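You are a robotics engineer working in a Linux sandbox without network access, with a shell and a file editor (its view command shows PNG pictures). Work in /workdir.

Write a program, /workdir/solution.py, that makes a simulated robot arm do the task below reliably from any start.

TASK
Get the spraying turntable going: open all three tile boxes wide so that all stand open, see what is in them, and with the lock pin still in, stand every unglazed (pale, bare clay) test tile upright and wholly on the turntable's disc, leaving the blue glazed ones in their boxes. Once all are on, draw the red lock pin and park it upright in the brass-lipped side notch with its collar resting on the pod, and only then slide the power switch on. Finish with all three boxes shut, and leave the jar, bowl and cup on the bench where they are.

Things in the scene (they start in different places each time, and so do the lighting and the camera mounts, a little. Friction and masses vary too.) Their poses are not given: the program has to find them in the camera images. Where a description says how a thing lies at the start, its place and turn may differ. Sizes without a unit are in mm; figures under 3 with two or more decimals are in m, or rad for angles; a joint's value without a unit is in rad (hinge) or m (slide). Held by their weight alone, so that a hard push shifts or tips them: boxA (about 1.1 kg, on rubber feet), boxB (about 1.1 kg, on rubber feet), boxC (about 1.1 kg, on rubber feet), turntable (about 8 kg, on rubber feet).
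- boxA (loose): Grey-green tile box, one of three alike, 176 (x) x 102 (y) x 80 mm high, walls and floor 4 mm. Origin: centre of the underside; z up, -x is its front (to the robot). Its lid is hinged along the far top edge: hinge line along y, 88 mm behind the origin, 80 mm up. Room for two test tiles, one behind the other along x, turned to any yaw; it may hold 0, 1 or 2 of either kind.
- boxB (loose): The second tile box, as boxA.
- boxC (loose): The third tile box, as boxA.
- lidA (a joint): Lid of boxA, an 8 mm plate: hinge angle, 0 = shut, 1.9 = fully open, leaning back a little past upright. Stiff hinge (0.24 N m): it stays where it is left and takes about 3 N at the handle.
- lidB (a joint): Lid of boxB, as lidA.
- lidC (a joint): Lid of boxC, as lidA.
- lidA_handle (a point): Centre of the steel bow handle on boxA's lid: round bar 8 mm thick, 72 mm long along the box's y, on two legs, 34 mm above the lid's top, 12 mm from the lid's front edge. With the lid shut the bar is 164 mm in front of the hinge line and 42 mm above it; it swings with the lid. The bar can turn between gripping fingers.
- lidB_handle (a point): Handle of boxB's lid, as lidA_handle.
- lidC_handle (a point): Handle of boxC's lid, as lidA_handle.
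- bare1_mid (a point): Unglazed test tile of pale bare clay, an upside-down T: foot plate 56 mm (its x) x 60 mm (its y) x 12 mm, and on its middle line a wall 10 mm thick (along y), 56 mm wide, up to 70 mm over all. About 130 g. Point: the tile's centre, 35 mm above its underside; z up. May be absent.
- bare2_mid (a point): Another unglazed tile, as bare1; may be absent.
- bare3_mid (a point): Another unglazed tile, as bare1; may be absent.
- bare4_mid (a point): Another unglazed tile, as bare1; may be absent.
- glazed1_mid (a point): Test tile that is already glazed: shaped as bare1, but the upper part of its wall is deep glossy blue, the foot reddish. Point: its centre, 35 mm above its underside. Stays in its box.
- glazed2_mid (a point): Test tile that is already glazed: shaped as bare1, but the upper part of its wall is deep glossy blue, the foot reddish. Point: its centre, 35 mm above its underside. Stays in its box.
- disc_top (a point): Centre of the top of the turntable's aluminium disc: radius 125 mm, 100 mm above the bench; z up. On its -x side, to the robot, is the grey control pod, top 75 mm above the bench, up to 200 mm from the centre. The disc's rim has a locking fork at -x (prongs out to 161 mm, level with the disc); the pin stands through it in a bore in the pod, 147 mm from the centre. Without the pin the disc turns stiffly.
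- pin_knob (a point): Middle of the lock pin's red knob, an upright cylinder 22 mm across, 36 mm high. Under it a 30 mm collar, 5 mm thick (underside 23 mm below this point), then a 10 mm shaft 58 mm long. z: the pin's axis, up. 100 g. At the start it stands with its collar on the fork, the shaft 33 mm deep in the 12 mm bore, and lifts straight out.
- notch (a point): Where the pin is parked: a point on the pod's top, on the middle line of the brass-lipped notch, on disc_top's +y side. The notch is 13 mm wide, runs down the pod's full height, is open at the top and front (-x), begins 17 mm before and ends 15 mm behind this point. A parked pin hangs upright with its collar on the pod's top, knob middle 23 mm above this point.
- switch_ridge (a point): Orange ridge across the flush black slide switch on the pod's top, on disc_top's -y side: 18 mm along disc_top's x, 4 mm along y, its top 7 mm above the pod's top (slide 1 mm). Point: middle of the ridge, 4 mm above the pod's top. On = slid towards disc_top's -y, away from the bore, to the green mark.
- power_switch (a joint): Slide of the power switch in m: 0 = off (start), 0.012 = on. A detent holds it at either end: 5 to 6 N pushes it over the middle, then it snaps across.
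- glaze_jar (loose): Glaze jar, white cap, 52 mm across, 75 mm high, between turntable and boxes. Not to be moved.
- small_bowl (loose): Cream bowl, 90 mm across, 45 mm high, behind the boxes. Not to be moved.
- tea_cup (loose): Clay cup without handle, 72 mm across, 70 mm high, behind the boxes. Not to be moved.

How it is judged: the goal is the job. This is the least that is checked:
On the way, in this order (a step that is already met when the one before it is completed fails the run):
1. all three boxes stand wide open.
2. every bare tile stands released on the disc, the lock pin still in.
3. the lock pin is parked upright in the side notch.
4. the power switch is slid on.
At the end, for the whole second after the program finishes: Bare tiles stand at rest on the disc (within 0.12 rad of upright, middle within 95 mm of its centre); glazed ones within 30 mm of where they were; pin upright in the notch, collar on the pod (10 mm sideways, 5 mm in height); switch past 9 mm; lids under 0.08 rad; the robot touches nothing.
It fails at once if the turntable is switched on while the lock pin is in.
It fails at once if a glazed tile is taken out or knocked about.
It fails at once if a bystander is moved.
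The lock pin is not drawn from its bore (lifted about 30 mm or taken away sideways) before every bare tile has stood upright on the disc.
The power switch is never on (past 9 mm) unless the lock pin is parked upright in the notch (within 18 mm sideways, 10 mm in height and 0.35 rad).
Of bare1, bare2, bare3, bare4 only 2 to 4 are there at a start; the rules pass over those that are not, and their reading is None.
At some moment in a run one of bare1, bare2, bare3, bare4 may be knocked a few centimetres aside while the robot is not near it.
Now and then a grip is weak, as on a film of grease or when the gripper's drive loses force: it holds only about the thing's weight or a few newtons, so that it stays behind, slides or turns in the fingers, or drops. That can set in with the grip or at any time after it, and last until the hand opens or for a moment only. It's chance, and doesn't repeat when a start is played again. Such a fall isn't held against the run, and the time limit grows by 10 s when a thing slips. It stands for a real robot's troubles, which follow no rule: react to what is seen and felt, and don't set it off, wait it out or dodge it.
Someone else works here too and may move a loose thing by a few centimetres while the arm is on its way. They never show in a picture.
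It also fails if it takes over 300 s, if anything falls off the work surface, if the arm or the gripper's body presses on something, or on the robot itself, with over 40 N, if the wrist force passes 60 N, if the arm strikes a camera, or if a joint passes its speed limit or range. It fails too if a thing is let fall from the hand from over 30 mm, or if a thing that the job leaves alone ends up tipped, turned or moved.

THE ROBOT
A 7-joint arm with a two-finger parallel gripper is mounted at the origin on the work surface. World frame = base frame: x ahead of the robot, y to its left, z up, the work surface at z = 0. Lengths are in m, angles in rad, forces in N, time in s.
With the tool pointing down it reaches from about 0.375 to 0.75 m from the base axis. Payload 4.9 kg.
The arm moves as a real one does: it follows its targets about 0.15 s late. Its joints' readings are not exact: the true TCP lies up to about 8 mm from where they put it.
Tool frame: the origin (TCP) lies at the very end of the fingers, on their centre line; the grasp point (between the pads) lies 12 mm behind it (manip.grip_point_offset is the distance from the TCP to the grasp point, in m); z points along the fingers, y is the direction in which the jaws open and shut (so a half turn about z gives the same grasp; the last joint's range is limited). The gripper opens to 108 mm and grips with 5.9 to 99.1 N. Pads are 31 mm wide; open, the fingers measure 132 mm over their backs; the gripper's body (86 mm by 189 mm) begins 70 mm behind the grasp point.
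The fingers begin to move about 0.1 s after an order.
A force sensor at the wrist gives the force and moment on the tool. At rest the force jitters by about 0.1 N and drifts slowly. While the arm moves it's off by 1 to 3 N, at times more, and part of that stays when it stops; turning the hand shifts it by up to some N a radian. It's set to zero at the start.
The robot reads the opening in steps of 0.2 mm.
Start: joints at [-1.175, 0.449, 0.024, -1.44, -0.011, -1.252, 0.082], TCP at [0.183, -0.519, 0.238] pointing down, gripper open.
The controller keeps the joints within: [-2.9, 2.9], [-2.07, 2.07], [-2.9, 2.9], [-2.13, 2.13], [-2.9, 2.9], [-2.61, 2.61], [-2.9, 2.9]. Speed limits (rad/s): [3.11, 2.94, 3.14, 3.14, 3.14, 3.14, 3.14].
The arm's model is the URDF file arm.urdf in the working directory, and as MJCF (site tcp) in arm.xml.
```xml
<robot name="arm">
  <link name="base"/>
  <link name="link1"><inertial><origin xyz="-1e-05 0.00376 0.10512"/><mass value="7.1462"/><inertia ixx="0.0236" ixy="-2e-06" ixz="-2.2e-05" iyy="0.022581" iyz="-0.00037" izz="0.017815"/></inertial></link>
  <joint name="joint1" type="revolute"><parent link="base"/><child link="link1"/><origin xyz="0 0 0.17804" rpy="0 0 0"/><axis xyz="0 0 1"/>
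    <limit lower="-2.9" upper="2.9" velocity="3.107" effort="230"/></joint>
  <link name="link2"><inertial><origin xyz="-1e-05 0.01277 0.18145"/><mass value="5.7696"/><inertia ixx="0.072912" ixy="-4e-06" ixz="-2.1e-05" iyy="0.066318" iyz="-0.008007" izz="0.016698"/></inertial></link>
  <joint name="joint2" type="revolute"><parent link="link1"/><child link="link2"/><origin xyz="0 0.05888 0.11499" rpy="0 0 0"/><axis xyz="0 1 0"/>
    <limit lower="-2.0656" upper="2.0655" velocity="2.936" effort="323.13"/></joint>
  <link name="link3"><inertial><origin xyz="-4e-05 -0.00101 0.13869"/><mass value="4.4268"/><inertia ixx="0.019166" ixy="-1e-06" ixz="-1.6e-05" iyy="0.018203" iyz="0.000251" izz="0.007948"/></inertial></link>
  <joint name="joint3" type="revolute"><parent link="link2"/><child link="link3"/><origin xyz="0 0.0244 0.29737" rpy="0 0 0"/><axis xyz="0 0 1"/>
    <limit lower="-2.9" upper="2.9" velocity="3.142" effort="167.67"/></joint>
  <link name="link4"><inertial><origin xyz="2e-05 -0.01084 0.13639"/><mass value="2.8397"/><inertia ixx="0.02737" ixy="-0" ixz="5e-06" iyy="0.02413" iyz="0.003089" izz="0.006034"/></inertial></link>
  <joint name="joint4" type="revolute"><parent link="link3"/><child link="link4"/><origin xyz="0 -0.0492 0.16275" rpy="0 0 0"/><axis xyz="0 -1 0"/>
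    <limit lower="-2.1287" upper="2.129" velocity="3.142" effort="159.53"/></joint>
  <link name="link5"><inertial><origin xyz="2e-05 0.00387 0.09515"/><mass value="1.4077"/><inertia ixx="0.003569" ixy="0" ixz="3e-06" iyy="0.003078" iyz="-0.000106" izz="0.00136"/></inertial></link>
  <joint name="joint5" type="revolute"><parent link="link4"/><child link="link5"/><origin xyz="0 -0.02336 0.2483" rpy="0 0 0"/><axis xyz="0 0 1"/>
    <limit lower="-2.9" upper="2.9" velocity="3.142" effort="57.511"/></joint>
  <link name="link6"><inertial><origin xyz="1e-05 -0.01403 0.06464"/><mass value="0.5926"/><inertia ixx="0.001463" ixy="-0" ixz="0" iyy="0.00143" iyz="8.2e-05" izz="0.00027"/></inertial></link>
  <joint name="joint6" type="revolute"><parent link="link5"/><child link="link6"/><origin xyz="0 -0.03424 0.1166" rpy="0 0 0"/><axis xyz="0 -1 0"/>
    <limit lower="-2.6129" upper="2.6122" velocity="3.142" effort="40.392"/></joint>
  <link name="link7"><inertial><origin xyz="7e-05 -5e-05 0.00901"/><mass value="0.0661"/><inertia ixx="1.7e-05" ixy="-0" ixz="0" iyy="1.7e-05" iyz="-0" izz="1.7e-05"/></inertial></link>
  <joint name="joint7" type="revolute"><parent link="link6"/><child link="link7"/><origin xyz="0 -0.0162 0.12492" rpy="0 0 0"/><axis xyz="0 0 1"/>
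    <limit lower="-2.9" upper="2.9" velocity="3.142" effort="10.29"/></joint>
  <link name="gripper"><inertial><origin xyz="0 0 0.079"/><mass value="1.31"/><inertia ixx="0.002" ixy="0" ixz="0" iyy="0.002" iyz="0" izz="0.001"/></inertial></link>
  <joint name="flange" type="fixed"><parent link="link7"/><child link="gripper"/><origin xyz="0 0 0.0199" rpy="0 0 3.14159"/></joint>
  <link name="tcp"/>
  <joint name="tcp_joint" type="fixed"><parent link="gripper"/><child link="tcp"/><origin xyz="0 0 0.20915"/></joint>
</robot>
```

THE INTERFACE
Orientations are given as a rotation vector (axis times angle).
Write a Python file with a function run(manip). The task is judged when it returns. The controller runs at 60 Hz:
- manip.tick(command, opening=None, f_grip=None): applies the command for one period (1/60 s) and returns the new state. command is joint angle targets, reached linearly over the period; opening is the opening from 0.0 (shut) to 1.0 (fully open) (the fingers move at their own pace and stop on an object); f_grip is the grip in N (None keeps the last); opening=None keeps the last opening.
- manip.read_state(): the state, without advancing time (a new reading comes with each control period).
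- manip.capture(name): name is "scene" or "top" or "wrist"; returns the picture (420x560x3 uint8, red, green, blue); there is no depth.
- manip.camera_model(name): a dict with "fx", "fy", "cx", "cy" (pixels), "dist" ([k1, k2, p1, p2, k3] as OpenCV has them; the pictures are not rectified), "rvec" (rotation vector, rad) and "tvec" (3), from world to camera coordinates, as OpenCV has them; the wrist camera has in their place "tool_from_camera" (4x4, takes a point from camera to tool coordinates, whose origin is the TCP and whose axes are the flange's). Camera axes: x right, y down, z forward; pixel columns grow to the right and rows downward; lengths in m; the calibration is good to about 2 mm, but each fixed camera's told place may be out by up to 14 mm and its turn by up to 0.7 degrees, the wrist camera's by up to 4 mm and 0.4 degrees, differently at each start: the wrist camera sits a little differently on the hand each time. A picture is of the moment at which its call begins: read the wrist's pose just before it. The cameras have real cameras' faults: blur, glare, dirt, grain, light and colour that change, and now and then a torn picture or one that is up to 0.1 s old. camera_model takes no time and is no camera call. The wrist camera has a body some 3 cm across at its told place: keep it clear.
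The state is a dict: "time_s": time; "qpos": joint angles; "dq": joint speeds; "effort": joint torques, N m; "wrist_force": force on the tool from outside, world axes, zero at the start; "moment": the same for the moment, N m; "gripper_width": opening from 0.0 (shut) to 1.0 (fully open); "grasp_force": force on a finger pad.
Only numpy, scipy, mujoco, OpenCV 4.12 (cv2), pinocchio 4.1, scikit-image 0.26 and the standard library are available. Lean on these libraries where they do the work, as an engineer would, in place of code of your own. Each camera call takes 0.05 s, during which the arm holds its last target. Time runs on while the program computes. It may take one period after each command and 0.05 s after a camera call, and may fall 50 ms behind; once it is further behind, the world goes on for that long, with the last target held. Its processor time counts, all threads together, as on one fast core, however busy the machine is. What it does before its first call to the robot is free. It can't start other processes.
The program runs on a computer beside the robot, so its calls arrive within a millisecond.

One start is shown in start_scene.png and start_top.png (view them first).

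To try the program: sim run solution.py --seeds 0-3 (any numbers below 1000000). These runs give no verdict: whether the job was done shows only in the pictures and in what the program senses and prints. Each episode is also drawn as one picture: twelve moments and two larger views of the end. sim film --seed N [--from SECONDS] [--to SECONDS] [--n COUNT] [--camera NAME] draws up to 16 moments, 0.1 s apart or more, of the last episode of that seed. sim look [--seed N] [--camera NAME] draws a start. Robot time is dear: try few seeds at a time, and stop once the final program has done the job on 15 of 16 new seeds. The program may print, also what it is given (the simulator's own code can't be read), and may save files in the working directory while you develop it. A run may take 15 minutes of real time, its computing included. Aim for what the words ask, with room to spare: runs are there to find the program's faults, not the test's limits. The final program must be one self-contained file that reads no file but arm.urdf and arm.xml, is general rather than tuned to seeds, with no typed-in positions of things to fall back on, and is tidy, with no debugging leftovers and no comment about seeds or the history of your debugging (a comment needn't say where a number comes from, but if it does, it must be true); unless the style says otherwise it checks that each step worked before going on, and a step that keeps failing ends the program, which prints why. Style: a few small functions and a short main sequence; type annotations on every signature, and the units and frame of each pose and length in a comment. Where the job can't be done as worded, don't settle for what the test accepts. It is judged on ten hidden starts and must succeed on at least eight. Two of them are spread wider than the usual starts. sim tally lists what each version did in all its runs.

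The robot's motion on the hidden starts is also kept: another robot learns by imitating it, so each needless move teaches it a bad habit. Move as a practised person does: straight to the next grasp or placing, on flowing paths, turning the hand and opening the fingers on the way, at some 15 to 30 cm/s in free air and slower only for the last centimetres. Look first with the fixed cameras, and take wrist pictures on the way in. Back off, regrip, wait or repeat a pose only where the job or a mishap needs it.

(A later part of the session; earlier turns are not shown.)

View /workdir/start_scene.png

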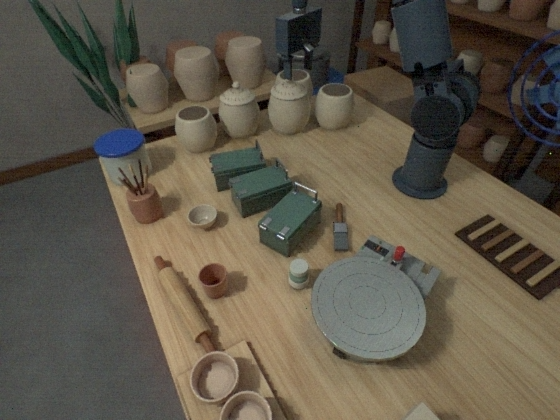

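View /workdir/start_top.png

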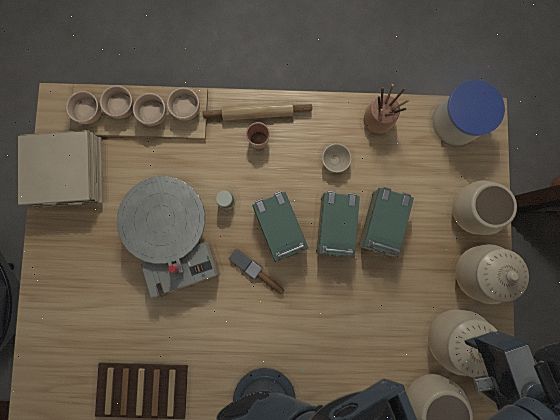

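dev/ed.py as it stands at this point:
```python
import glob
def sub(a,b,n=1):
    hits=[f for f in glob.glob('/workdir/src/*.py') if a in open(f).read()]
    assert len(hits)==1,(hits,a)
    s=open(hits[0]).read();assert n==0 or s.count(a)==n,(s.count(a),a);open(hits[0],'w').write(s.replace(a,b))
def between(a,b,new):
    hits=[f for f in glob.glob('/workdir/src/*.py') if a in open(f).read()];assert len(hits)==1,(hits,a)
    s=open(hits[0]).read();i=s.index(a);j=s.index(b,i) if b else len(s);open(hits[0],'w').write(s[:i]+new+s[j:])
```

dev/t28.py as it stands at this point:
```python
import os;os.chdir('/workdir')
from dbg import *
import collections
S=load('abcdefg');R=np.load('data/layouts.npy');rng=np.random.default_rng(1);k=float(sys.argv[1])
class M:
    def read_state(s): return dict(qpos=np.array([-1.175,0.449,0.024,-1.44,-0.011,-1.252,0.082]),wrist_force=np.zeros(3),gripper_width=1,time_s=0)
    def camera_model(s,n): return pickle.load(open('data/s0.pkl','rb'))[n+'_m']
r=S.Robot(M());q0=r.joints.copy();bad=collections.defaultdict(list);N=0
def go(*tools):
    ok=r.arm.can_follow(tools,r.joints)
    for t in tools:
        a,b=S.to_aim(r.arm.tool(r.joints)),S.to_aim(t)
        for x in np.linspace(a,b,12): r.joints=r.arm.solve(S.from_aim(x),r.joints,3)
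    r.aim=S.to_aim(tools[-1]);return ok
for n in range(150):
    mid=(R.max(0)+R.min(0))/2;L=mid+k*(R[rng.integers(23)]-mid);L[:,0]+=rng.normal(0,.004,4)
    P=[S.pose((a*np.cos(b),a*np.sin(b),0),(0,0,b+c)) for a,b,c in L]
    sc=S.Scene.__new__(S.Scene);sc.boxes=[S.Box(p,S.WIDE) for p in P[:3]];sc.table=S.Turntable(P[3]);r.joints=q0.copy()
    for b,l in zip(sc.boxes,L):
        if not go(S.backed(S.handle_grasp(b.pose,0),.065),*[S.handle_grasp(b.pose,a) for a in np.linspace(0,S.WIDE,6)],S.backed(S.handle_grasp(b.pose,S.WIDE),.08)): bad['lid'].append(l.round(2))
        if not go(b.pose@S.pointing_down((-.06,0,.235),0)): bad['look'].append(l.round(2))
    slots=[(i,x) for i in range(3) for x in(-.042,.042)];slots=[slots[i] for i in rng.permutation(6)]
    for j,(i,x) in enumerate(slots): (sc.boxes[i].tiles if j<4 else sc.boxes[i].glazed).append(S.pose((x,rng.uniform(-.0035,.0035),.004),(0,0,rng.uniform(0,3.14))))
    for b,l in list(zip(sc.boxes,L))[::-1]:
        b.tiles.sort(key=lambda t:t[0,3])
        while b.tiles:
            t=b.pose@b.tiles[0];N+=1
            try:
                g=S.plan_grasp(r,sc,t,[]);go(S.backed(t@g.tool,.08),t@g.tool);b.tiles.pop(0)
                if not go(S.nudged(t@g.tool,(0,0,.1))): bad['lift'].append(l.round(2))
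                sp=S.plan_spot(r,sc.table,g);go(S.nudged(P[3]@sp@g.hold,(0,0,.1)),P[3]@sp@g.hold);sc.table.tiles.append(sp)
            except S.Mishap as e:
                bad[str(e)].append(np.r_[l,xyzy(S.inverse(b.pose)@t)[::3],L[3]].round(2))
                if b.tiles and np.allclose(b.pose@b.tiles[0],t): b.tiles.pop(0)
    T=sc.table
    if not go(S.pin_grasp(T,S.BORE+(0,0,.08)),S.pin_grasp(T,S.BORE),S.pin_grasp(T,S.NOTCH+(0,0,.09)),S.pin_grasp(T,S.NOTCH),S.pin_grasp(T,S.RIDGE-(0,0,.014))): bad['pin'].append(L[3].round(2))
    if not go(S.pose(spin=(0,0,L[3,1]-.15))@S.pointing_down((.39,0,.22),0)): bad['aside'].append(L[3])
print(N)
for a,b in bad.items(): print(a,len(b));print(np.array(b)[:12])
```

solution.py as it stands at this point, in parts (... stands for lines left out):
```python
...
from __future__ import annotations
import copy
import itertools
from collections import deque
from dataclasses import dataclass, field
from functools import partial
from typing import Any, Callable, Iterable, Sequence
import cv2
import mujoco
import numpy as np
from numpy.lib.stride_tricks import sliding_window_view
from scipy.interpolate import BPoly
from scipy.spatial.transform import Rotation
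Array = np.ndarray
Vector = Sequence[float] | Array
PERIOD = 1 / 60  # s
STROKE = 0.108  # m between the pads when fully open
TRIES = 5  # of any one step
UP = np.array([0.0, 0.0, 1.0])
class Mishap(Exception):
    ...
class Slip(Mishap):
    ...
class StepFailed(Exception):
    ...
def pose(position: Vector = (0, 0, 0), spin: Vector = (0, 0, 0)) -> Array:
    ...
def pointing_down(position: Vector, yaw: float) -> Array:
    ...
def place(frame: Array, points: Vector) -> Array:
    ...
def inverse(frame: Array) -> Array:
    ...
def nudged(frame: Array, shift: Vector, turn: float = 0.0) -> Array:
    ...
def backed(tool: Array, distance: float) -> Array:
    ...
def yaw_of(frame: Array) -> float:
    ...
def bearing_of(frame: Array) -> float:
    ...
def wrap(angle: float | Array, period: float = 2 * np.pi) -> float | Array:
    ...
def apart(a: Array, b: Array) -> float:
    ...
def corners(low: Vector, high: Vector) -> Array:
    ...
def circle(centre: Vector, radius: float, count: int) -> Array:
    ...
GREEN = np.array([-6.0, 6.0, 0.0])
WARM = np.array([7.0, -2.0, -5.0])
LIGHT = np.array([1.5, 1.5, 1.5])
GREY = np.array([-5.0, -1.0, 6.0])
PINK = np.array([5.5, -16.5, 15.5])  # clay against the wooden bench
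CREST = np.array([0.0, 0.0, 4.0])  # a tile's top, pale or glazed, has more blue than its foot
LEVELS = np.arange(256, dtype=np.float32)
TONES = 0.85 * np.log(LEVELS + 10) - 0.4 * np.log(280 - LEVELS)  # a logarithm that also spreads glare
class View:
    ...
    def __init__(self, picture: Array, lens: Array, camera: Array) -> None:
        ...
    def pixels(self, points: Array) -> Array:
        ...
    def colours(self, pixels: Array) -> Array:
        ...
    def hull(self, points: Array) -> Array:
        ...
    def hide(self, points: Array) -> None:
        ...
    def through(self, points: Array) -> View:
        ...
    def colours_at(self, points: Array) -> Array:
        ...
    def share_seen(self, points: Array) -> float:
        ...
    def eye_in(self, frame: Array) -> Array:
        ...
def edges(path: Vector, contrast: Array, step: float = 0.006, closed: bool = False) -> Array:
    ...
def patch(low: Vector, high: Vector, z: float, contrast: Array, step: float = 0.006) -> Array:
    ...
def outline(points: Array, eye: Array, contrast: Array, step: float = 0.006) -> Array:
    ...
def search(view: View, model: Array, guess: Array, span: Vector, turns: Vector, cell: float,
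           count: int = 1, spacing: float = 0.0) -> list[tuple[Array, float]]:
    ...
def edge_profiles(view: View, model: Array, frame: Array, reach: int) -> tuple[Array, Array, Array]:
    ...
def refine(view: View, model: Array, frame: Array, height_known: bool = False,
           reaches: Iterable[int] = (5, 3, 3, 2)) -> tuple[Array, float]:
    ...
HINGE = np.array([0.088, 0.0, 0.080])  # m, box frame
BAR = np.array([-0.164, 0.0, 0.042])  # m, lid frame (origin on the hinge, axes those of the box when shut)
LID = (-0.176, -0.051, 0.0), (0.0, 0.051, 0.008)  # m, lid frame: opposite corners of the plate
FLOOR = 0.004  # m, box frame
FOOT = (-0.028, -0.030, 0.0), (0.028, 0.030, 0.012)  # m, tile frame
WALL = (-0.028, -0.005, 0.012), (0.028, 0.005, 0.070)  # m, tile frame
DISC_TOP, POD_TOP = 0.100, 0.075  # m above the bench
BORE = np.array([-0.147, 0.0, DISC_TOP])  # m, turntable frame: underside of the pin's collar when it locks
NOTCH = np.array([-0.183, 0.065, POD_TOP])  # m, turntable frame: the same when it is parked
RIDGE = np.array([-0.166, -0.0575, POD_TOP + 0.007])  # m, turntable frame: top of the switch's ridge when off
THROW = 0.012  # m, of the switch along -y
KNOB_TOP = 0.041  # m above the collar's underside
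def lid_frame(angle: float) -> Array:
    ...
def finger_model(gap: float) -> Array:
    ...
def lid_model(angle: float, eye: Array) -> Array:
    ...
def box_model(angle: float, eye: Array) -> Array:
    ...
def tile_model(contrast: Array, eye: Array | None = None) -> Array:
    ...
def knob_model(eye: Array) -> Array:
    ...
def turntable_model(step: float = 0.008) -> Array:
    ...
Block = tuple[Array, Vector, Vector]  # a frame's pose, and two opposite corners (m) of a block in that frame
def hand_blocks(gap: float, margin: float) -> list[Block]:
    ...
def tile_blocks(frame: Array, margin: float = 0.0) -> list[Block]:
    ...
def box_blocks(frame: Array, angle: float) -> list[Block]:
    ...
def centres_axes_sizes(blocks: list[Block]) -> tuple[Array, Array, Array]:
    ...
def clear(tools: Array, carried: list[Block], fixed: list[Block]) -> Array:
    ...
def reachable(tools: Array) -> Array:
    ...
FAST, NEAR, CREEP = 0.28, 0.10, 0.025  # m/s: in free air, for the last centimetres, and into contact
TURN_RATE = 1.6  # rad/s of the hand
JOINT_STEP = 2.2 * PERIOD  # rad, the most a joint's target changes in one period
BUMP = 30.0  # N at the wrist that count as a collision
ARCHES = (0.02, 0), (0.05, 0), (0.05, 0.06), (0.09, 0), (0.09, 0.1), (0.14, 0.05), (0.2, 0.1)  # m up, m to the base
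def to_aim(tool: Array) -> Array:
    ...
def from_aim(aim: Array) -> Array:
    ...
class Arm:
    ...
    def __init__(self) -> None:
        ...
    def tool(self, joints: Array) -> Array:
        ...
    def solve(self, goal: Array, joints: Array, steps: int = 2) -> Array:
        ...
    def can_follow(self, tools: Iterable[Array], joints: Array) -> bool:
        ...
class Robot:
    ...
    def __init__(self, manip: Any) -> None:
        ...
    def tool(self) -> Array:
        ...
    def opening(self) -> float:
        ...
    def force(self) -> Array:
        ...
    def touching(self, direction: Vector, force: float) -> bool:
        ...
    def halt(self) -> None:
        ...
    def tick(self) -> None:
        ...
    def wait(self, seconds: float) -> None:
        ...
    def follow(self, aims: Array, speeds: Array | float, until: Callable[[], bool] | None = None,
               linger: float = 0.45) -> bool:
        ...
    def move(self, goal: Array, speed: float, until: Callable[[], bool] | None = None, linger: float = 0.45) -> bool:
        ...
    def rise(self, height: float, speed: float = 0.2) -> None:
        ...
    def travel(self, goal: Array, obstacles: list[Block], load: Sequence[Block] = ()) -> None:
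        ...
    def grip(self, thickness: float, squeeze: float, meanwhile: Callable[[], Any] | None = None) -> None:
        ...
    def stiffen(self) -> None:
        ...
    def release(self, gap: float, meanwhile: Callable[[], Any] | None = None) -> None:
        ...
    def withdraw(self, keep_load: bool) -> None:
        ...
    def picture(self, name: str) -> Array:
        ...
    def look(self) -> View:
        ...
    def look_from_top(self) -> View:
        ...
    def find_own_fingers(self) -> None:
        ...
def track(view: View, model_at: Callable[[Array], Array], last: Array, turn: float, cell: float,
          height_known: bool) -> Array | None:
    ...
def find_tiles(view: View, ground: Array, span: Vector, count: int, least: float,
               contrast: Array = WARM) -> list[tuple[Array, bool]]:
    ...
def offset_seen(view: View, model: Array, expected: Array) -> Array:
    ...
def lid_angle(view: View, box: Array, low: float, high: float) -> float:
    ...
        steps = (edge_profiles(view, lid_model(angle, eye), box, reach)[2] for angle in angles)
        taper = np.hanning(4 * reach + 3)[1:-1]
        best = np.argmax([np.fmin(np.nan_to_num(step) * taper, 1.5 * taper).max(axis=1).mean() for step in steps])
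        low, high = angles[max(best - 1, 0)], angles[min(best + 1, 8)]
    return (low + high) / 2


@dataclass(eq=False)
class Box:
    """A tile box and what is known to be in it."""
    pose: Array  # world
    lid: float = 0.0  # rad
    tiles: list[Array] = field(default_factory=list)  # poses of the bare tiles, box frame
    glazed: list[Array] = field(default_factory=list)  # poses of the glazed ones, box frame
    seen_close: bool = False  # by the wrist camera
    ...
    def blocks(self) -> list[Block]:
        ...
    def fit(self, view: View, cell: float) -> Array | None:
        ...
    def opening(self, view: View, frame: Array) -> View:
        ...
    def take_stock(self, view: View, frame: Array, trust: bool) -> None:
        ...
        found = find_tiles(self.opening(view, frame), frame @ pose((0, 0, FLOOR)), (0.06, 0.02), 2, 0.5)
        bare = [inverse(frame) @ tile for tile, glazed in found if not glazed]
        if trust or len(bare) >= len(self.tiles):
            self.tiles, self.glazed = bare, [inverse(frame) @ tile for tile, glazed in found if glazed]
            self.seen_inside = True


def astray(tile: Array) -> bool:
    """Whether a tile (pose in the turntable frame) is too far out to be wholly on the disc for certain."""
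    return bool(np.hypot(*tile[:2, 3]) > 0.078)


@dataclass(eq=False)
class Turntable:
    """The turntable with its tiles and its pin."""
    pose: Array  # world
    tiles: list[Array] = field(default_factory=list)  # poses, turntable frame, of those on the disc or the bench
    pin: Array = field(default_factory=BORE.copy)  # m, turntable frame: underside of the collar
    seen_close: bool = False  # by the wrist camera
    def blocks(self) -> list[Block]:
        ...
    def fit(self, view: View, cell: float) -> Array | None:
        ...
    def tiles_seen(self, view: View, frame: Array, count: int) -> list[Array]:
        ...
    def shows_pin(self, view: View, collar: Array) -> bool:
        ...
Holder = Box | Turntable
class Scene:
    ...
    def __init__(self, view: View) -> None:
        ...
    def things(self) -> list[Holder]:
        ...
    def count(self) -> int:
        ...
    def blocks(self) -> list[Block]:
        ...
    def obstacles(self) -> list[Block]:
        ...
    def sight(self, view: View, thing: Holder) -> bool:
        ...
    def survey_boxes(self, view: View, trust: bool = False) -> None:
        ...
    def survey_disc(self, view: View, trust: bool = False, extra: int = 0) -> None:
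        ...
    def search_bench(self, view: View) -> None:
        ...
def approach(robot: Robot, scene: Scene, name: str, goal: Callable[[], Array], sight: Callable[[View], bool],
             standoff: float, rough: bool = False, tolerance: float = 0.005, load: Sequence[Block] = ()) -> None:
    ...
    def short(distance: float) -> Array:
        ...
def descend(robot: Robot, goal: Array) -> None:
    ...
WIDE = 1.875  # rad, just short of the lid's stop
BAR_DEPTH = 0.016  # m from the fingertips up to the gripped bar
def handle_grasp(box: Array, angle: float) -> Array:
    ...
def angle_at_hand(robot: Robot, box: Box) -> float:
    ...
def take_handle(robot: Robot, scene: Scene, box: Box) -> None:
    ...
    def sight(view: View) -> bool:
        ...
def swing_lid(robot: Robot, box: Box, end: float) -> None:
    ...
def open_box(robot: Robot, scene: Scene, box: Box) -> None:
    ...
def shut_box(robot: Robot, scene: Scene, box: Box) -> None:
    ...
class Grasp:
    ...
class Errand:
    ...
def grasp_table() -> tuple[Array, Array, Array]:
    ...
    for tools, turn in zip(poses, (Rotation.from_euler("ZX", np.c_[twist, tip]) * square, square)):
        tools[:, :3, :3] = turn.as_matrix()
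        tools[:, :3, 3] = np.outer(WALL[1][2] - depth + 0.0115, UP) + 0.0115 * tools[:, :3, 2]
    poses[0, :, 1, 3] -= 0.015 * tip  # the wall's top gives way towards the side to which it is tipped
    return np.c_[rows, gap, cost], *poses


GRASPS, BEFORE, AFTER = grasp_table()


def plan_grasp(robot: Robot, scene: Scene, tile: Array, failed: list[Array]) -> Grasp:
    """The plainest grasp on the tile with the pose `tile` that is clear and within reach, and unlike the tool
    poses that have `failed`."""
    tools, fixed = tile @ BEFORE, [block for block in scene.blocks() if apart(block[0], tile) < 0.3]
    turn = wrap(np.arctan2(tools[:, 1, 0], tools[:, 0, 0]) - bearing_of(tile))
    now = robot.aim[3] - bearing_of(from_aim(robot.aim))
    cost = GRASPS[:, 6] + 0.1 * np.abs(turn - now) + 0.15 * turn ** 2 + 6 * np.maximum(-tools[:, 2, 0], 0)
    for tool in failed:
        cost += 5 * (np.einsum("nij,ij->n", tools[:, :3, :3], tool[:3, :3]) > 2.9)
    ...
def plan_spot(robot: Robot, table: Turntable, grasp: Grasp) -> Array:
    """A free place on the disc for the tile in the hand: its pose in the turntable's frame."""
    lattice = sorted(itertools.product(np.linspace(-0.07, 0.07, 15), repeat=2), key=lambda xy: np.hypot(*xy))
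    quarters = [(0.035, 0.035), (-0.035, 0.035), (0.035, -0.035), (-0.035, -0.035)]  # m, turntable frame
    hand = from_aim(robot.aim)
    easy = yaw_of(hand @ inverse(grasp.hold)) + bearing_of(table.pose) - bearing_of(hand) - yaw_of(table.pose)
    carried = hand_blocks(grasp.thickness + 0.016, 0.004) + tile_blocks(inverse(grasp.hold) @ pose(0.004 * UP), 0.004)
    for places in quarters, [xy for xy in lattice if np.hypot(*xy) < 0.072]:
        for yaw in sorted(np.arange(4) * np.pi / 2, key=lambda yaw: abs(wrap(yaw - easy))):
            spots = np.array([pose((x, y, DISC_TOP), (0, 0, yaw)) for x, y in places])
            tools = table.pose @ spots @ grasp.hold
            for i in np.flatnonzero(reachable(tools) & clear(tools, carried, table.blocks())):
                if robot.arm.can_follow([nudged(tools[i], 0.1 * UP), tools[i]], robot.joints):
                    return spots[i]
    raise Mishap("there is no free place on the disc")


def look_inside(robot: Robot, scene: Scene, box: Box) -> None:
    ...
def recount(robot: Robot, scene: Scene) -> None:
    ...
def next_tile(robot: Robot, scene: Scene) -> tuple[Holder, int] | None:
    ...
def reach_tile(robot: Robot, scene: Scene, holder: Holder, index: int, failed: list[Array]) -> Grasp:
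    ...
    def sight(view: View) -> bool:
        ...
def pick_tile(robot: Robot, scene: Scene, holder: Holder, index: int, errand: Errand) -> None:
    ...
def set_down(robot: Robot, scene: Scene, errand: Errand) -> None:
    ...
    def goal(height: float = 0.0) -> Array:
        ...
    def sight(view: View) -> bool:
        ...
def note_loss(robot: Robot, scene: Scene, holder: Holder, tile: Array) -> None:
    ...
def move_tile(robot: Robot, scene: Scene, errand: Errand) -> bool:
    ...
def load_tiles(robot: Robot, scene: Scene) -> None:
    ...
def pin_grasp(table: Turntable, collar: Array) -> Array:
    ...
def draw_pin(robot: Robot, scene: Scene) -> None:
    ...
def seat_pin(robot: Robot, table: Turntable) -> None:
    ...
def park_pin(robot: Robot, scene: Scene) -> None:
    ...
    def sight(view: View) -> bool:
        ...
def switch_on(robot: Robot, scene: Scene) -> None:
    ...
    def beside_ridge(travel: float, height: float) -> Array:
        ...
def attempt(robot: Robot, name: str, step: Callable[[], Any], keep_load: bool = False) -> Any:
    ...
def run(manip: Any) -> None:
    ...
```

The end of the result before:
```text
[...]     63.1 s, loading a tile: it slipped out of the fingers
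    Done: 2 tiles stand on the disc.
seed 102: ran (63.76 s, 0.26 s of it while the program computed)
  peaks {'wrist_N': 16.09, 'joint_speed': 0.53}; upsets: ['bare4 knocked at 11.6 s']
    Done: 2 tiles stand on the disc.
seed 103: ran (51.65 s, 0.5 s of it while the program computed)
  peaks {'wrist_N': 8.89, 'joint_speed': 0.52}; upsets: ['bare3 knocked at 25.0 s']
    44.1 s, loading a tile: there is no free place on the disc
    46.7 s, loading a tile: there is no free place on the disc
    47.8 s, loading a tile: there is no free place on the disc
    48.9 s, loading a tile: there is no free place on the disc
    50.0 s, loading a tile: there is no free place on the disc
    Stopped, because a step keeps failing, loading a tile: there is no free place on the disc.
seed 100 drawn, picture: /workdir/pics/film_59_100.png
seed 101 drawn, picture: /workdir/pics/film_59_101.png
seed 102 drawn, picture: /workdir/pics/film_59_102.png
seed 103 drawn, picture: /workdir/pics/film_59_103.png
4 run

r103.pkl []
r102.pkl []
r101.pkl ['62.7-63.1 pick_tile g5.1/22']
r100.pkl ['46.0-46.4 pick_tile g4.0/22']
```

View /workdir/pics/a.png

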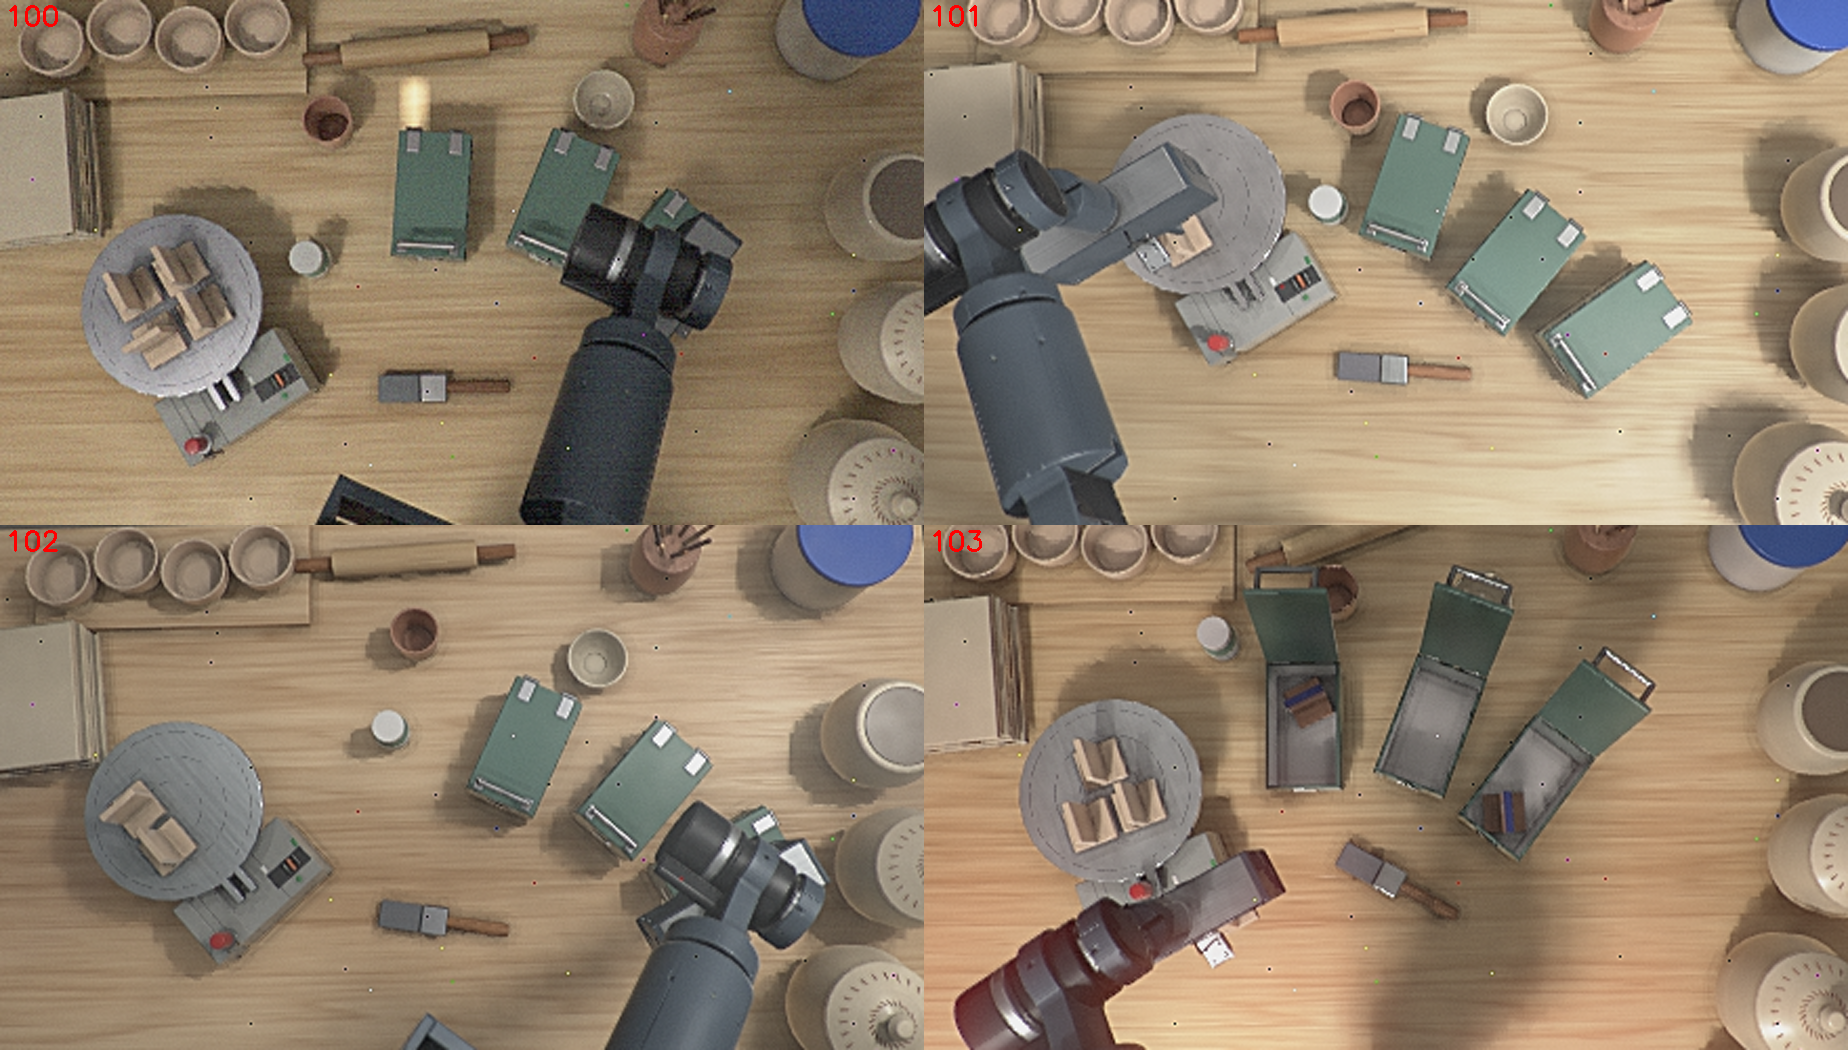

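```bash
cd /workdir/dev && python3 show.py 103 ev | grep -E 'plan_spot|find_tiles.*b.*b' | tail -6; python3 - <<'E'
from ed import *
between('def astray(','@dataclass(eq=False)\nclass Turntable','''def rim_clearance(tile: Array) -> float:
    """How far (m) the foot of a tile (pose in the turntable frame) keeps inside the disc's rim."""
    return 0.125 - float(np.hypot(*place(tile, corners(*FOOT)).T[:2]).max())


def astray(tile: Array) -> bool:
    """Whether a tile (pose in the turntable frame) is too far out to be wholly on the disc for certain."""
    return rim_clearance(tile) < 0.007


''')
between('''    lattice = sorted(''','''    raise Mishap("there is no free place''','''    hand = from_aim(robot.aim)
    easy = yaw_of(hand @ inverse(grasp.hold)) + bearing_of(table.pose) - bearing_of(hand) - yaw_of(table.pose)
    carried = hand_blocks(grasp.thickness + 0.016, 0.004) + tile_blocks(inverse(grasp.hold) @ pose(0.004 * UP), 0.004)
    for places in QUARTERS, LATTICE:
        for yaw in sorted(np.arange(4) * np.pi / 2, key=lambda yaw: abs(wrap(yaw - easy))):
            spots = np.tile(pose(DISC_TOP * UP, yaw * UP), (len(places), 1, 1))
            spots[:, :2, 3] = places
            tools = table.pose @ spots @ grasp.hold
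            for i in np.flatnonzero(reachable(tools) & clear(tools, carried, table.blocks())):
                if rim_clearance(spots[i]) > 0.009 and robot.arm.can_follow(
                        [nudged(tools[i], 0.1 * UP), tools[i]], robot.joints):
                    return spots[i]
''')
sub('''GRASPS, BEFORE, AFTER = grasp_table()
''','''GRASPS, BEFORE, AFTER = grasp_table()
# Where to stand tiles (m, turntable frame): one to each quarter, or else wherever knocked ones leave room.
QUARTERS = [(0.035, 0.035), (-0.035, 0.035), (0.035, -0.035), (-0.035, -0.035)]
LATTICE = sorted((xy for xy in itertools.product(np.linspace(-0.08, 0.08, 33), repeat=2) if np.hypot(*xy) < 0.081),
                 key=lambda xy: np.hypot(*xy))
''')
E
cat > t32.py <<'E'
exec(open('t28.py').read().split('for n in range(150)')[0])
fail=0;lat=0;TM=[]
for n in range(400):
    a,b,c=R[rng.integers(23),3];T=S.Turntable(S.pose((a*np.cos(b),a*np.sin(b),0),(0,0,b+c)));when=rng.integers(1,4);r.joints=q0.copy()
    for j in range(4):
        if j==when:
            for _ in range(50):
                i=rng.integers(j);d=rng.uniform(0,6.28);u=S.nudged(T.tiles[i],rng.uniform(.02,.065)*np.array([np.cos(d),np.sin(d),0]),rng.normal(0,.2));o=[x for k,t in enumerate(T.tiles) if k!=i for x in S.tile_blocks(t)]
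                if not S.astray(u) and (not o or S.clear(u[None],S.tile_blocks(np.eye(4)),o)[0]): T.tiles[i]=u;break
        i=rng.choice(np.flatnonzero((S.GRASPS[:,:2]==0).all(1)&(S.GRASPS[:,5]<.05)&(np.abs(S.GRASPS[:,2])<rng.choice([.01,.3,.65]))));g=S.Grasp(S.BEFORE[i],S.AFTER[i],.032,.01,0)
        go(S.pointing_down((.55,0,.2),rng.uniform(-1.5,1.5)));t0=time.process_time()
        try: sp=S.plan_spot(r,T,g)
        except S.Mishap: fail+=1;print([xyzy(t) for t in T.tiles],S.GRASPS[i]);break
        TM.append(time.process_time()-t0);lat+=abs(abs(sp[0,3])-.035)+abs(abs(sp[1,3])-.035)>1e-6;T.tiles.append(sp)
print('fail',fail,'lattice',lat,np.percentile(TM,[50,90,99])*1e3)
E
python3 t32.py
```

```text
 47.78 find_tiles -> (-35.3 -30.6 -0.0 -1.7)b (-35.1 38.3 -0.0 -1.4)b (36.3 -1.7 -0.0 -0.2)b [32 ms]
 47.78 MISHAP in set_down/plan_spot: there is no free place on the disc
 48.91 find_tiles -> (-35.6 -30.6 -0.0 -2.0)b (-35.2 38.2 -0.0 -1.4)b (36.3 -1.8 -0.0 -0.4)b [44 ms]
 48.91 MISHAP in set_down/plan_spot: there is no free place on the disc
 50.05 find_tiles -> (-35.5 -30.6 -0.0 -1.9)b (-35.2 38.2 -0.0 -1.4)b (36.2 -1.8 -0.0 -0.0)b [25 ms]
 50.05 MISHAP in set_down/plan_spot: there is no free place on the disc
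Traceback (most recent call last):
  File "/workdir/dev/t32.py", line 1, in <module>
    exec(open('t28.py').read().split('for n in range(150)')[0])
    ~~~~^^^^^^^^^^^^^^^^^^^^^^^^^^^^^^^^^^^^^^^^^^^^^^^^^^^^^^^
  File "<string>", line 4, in <module>
IndexError: list index out of range
```

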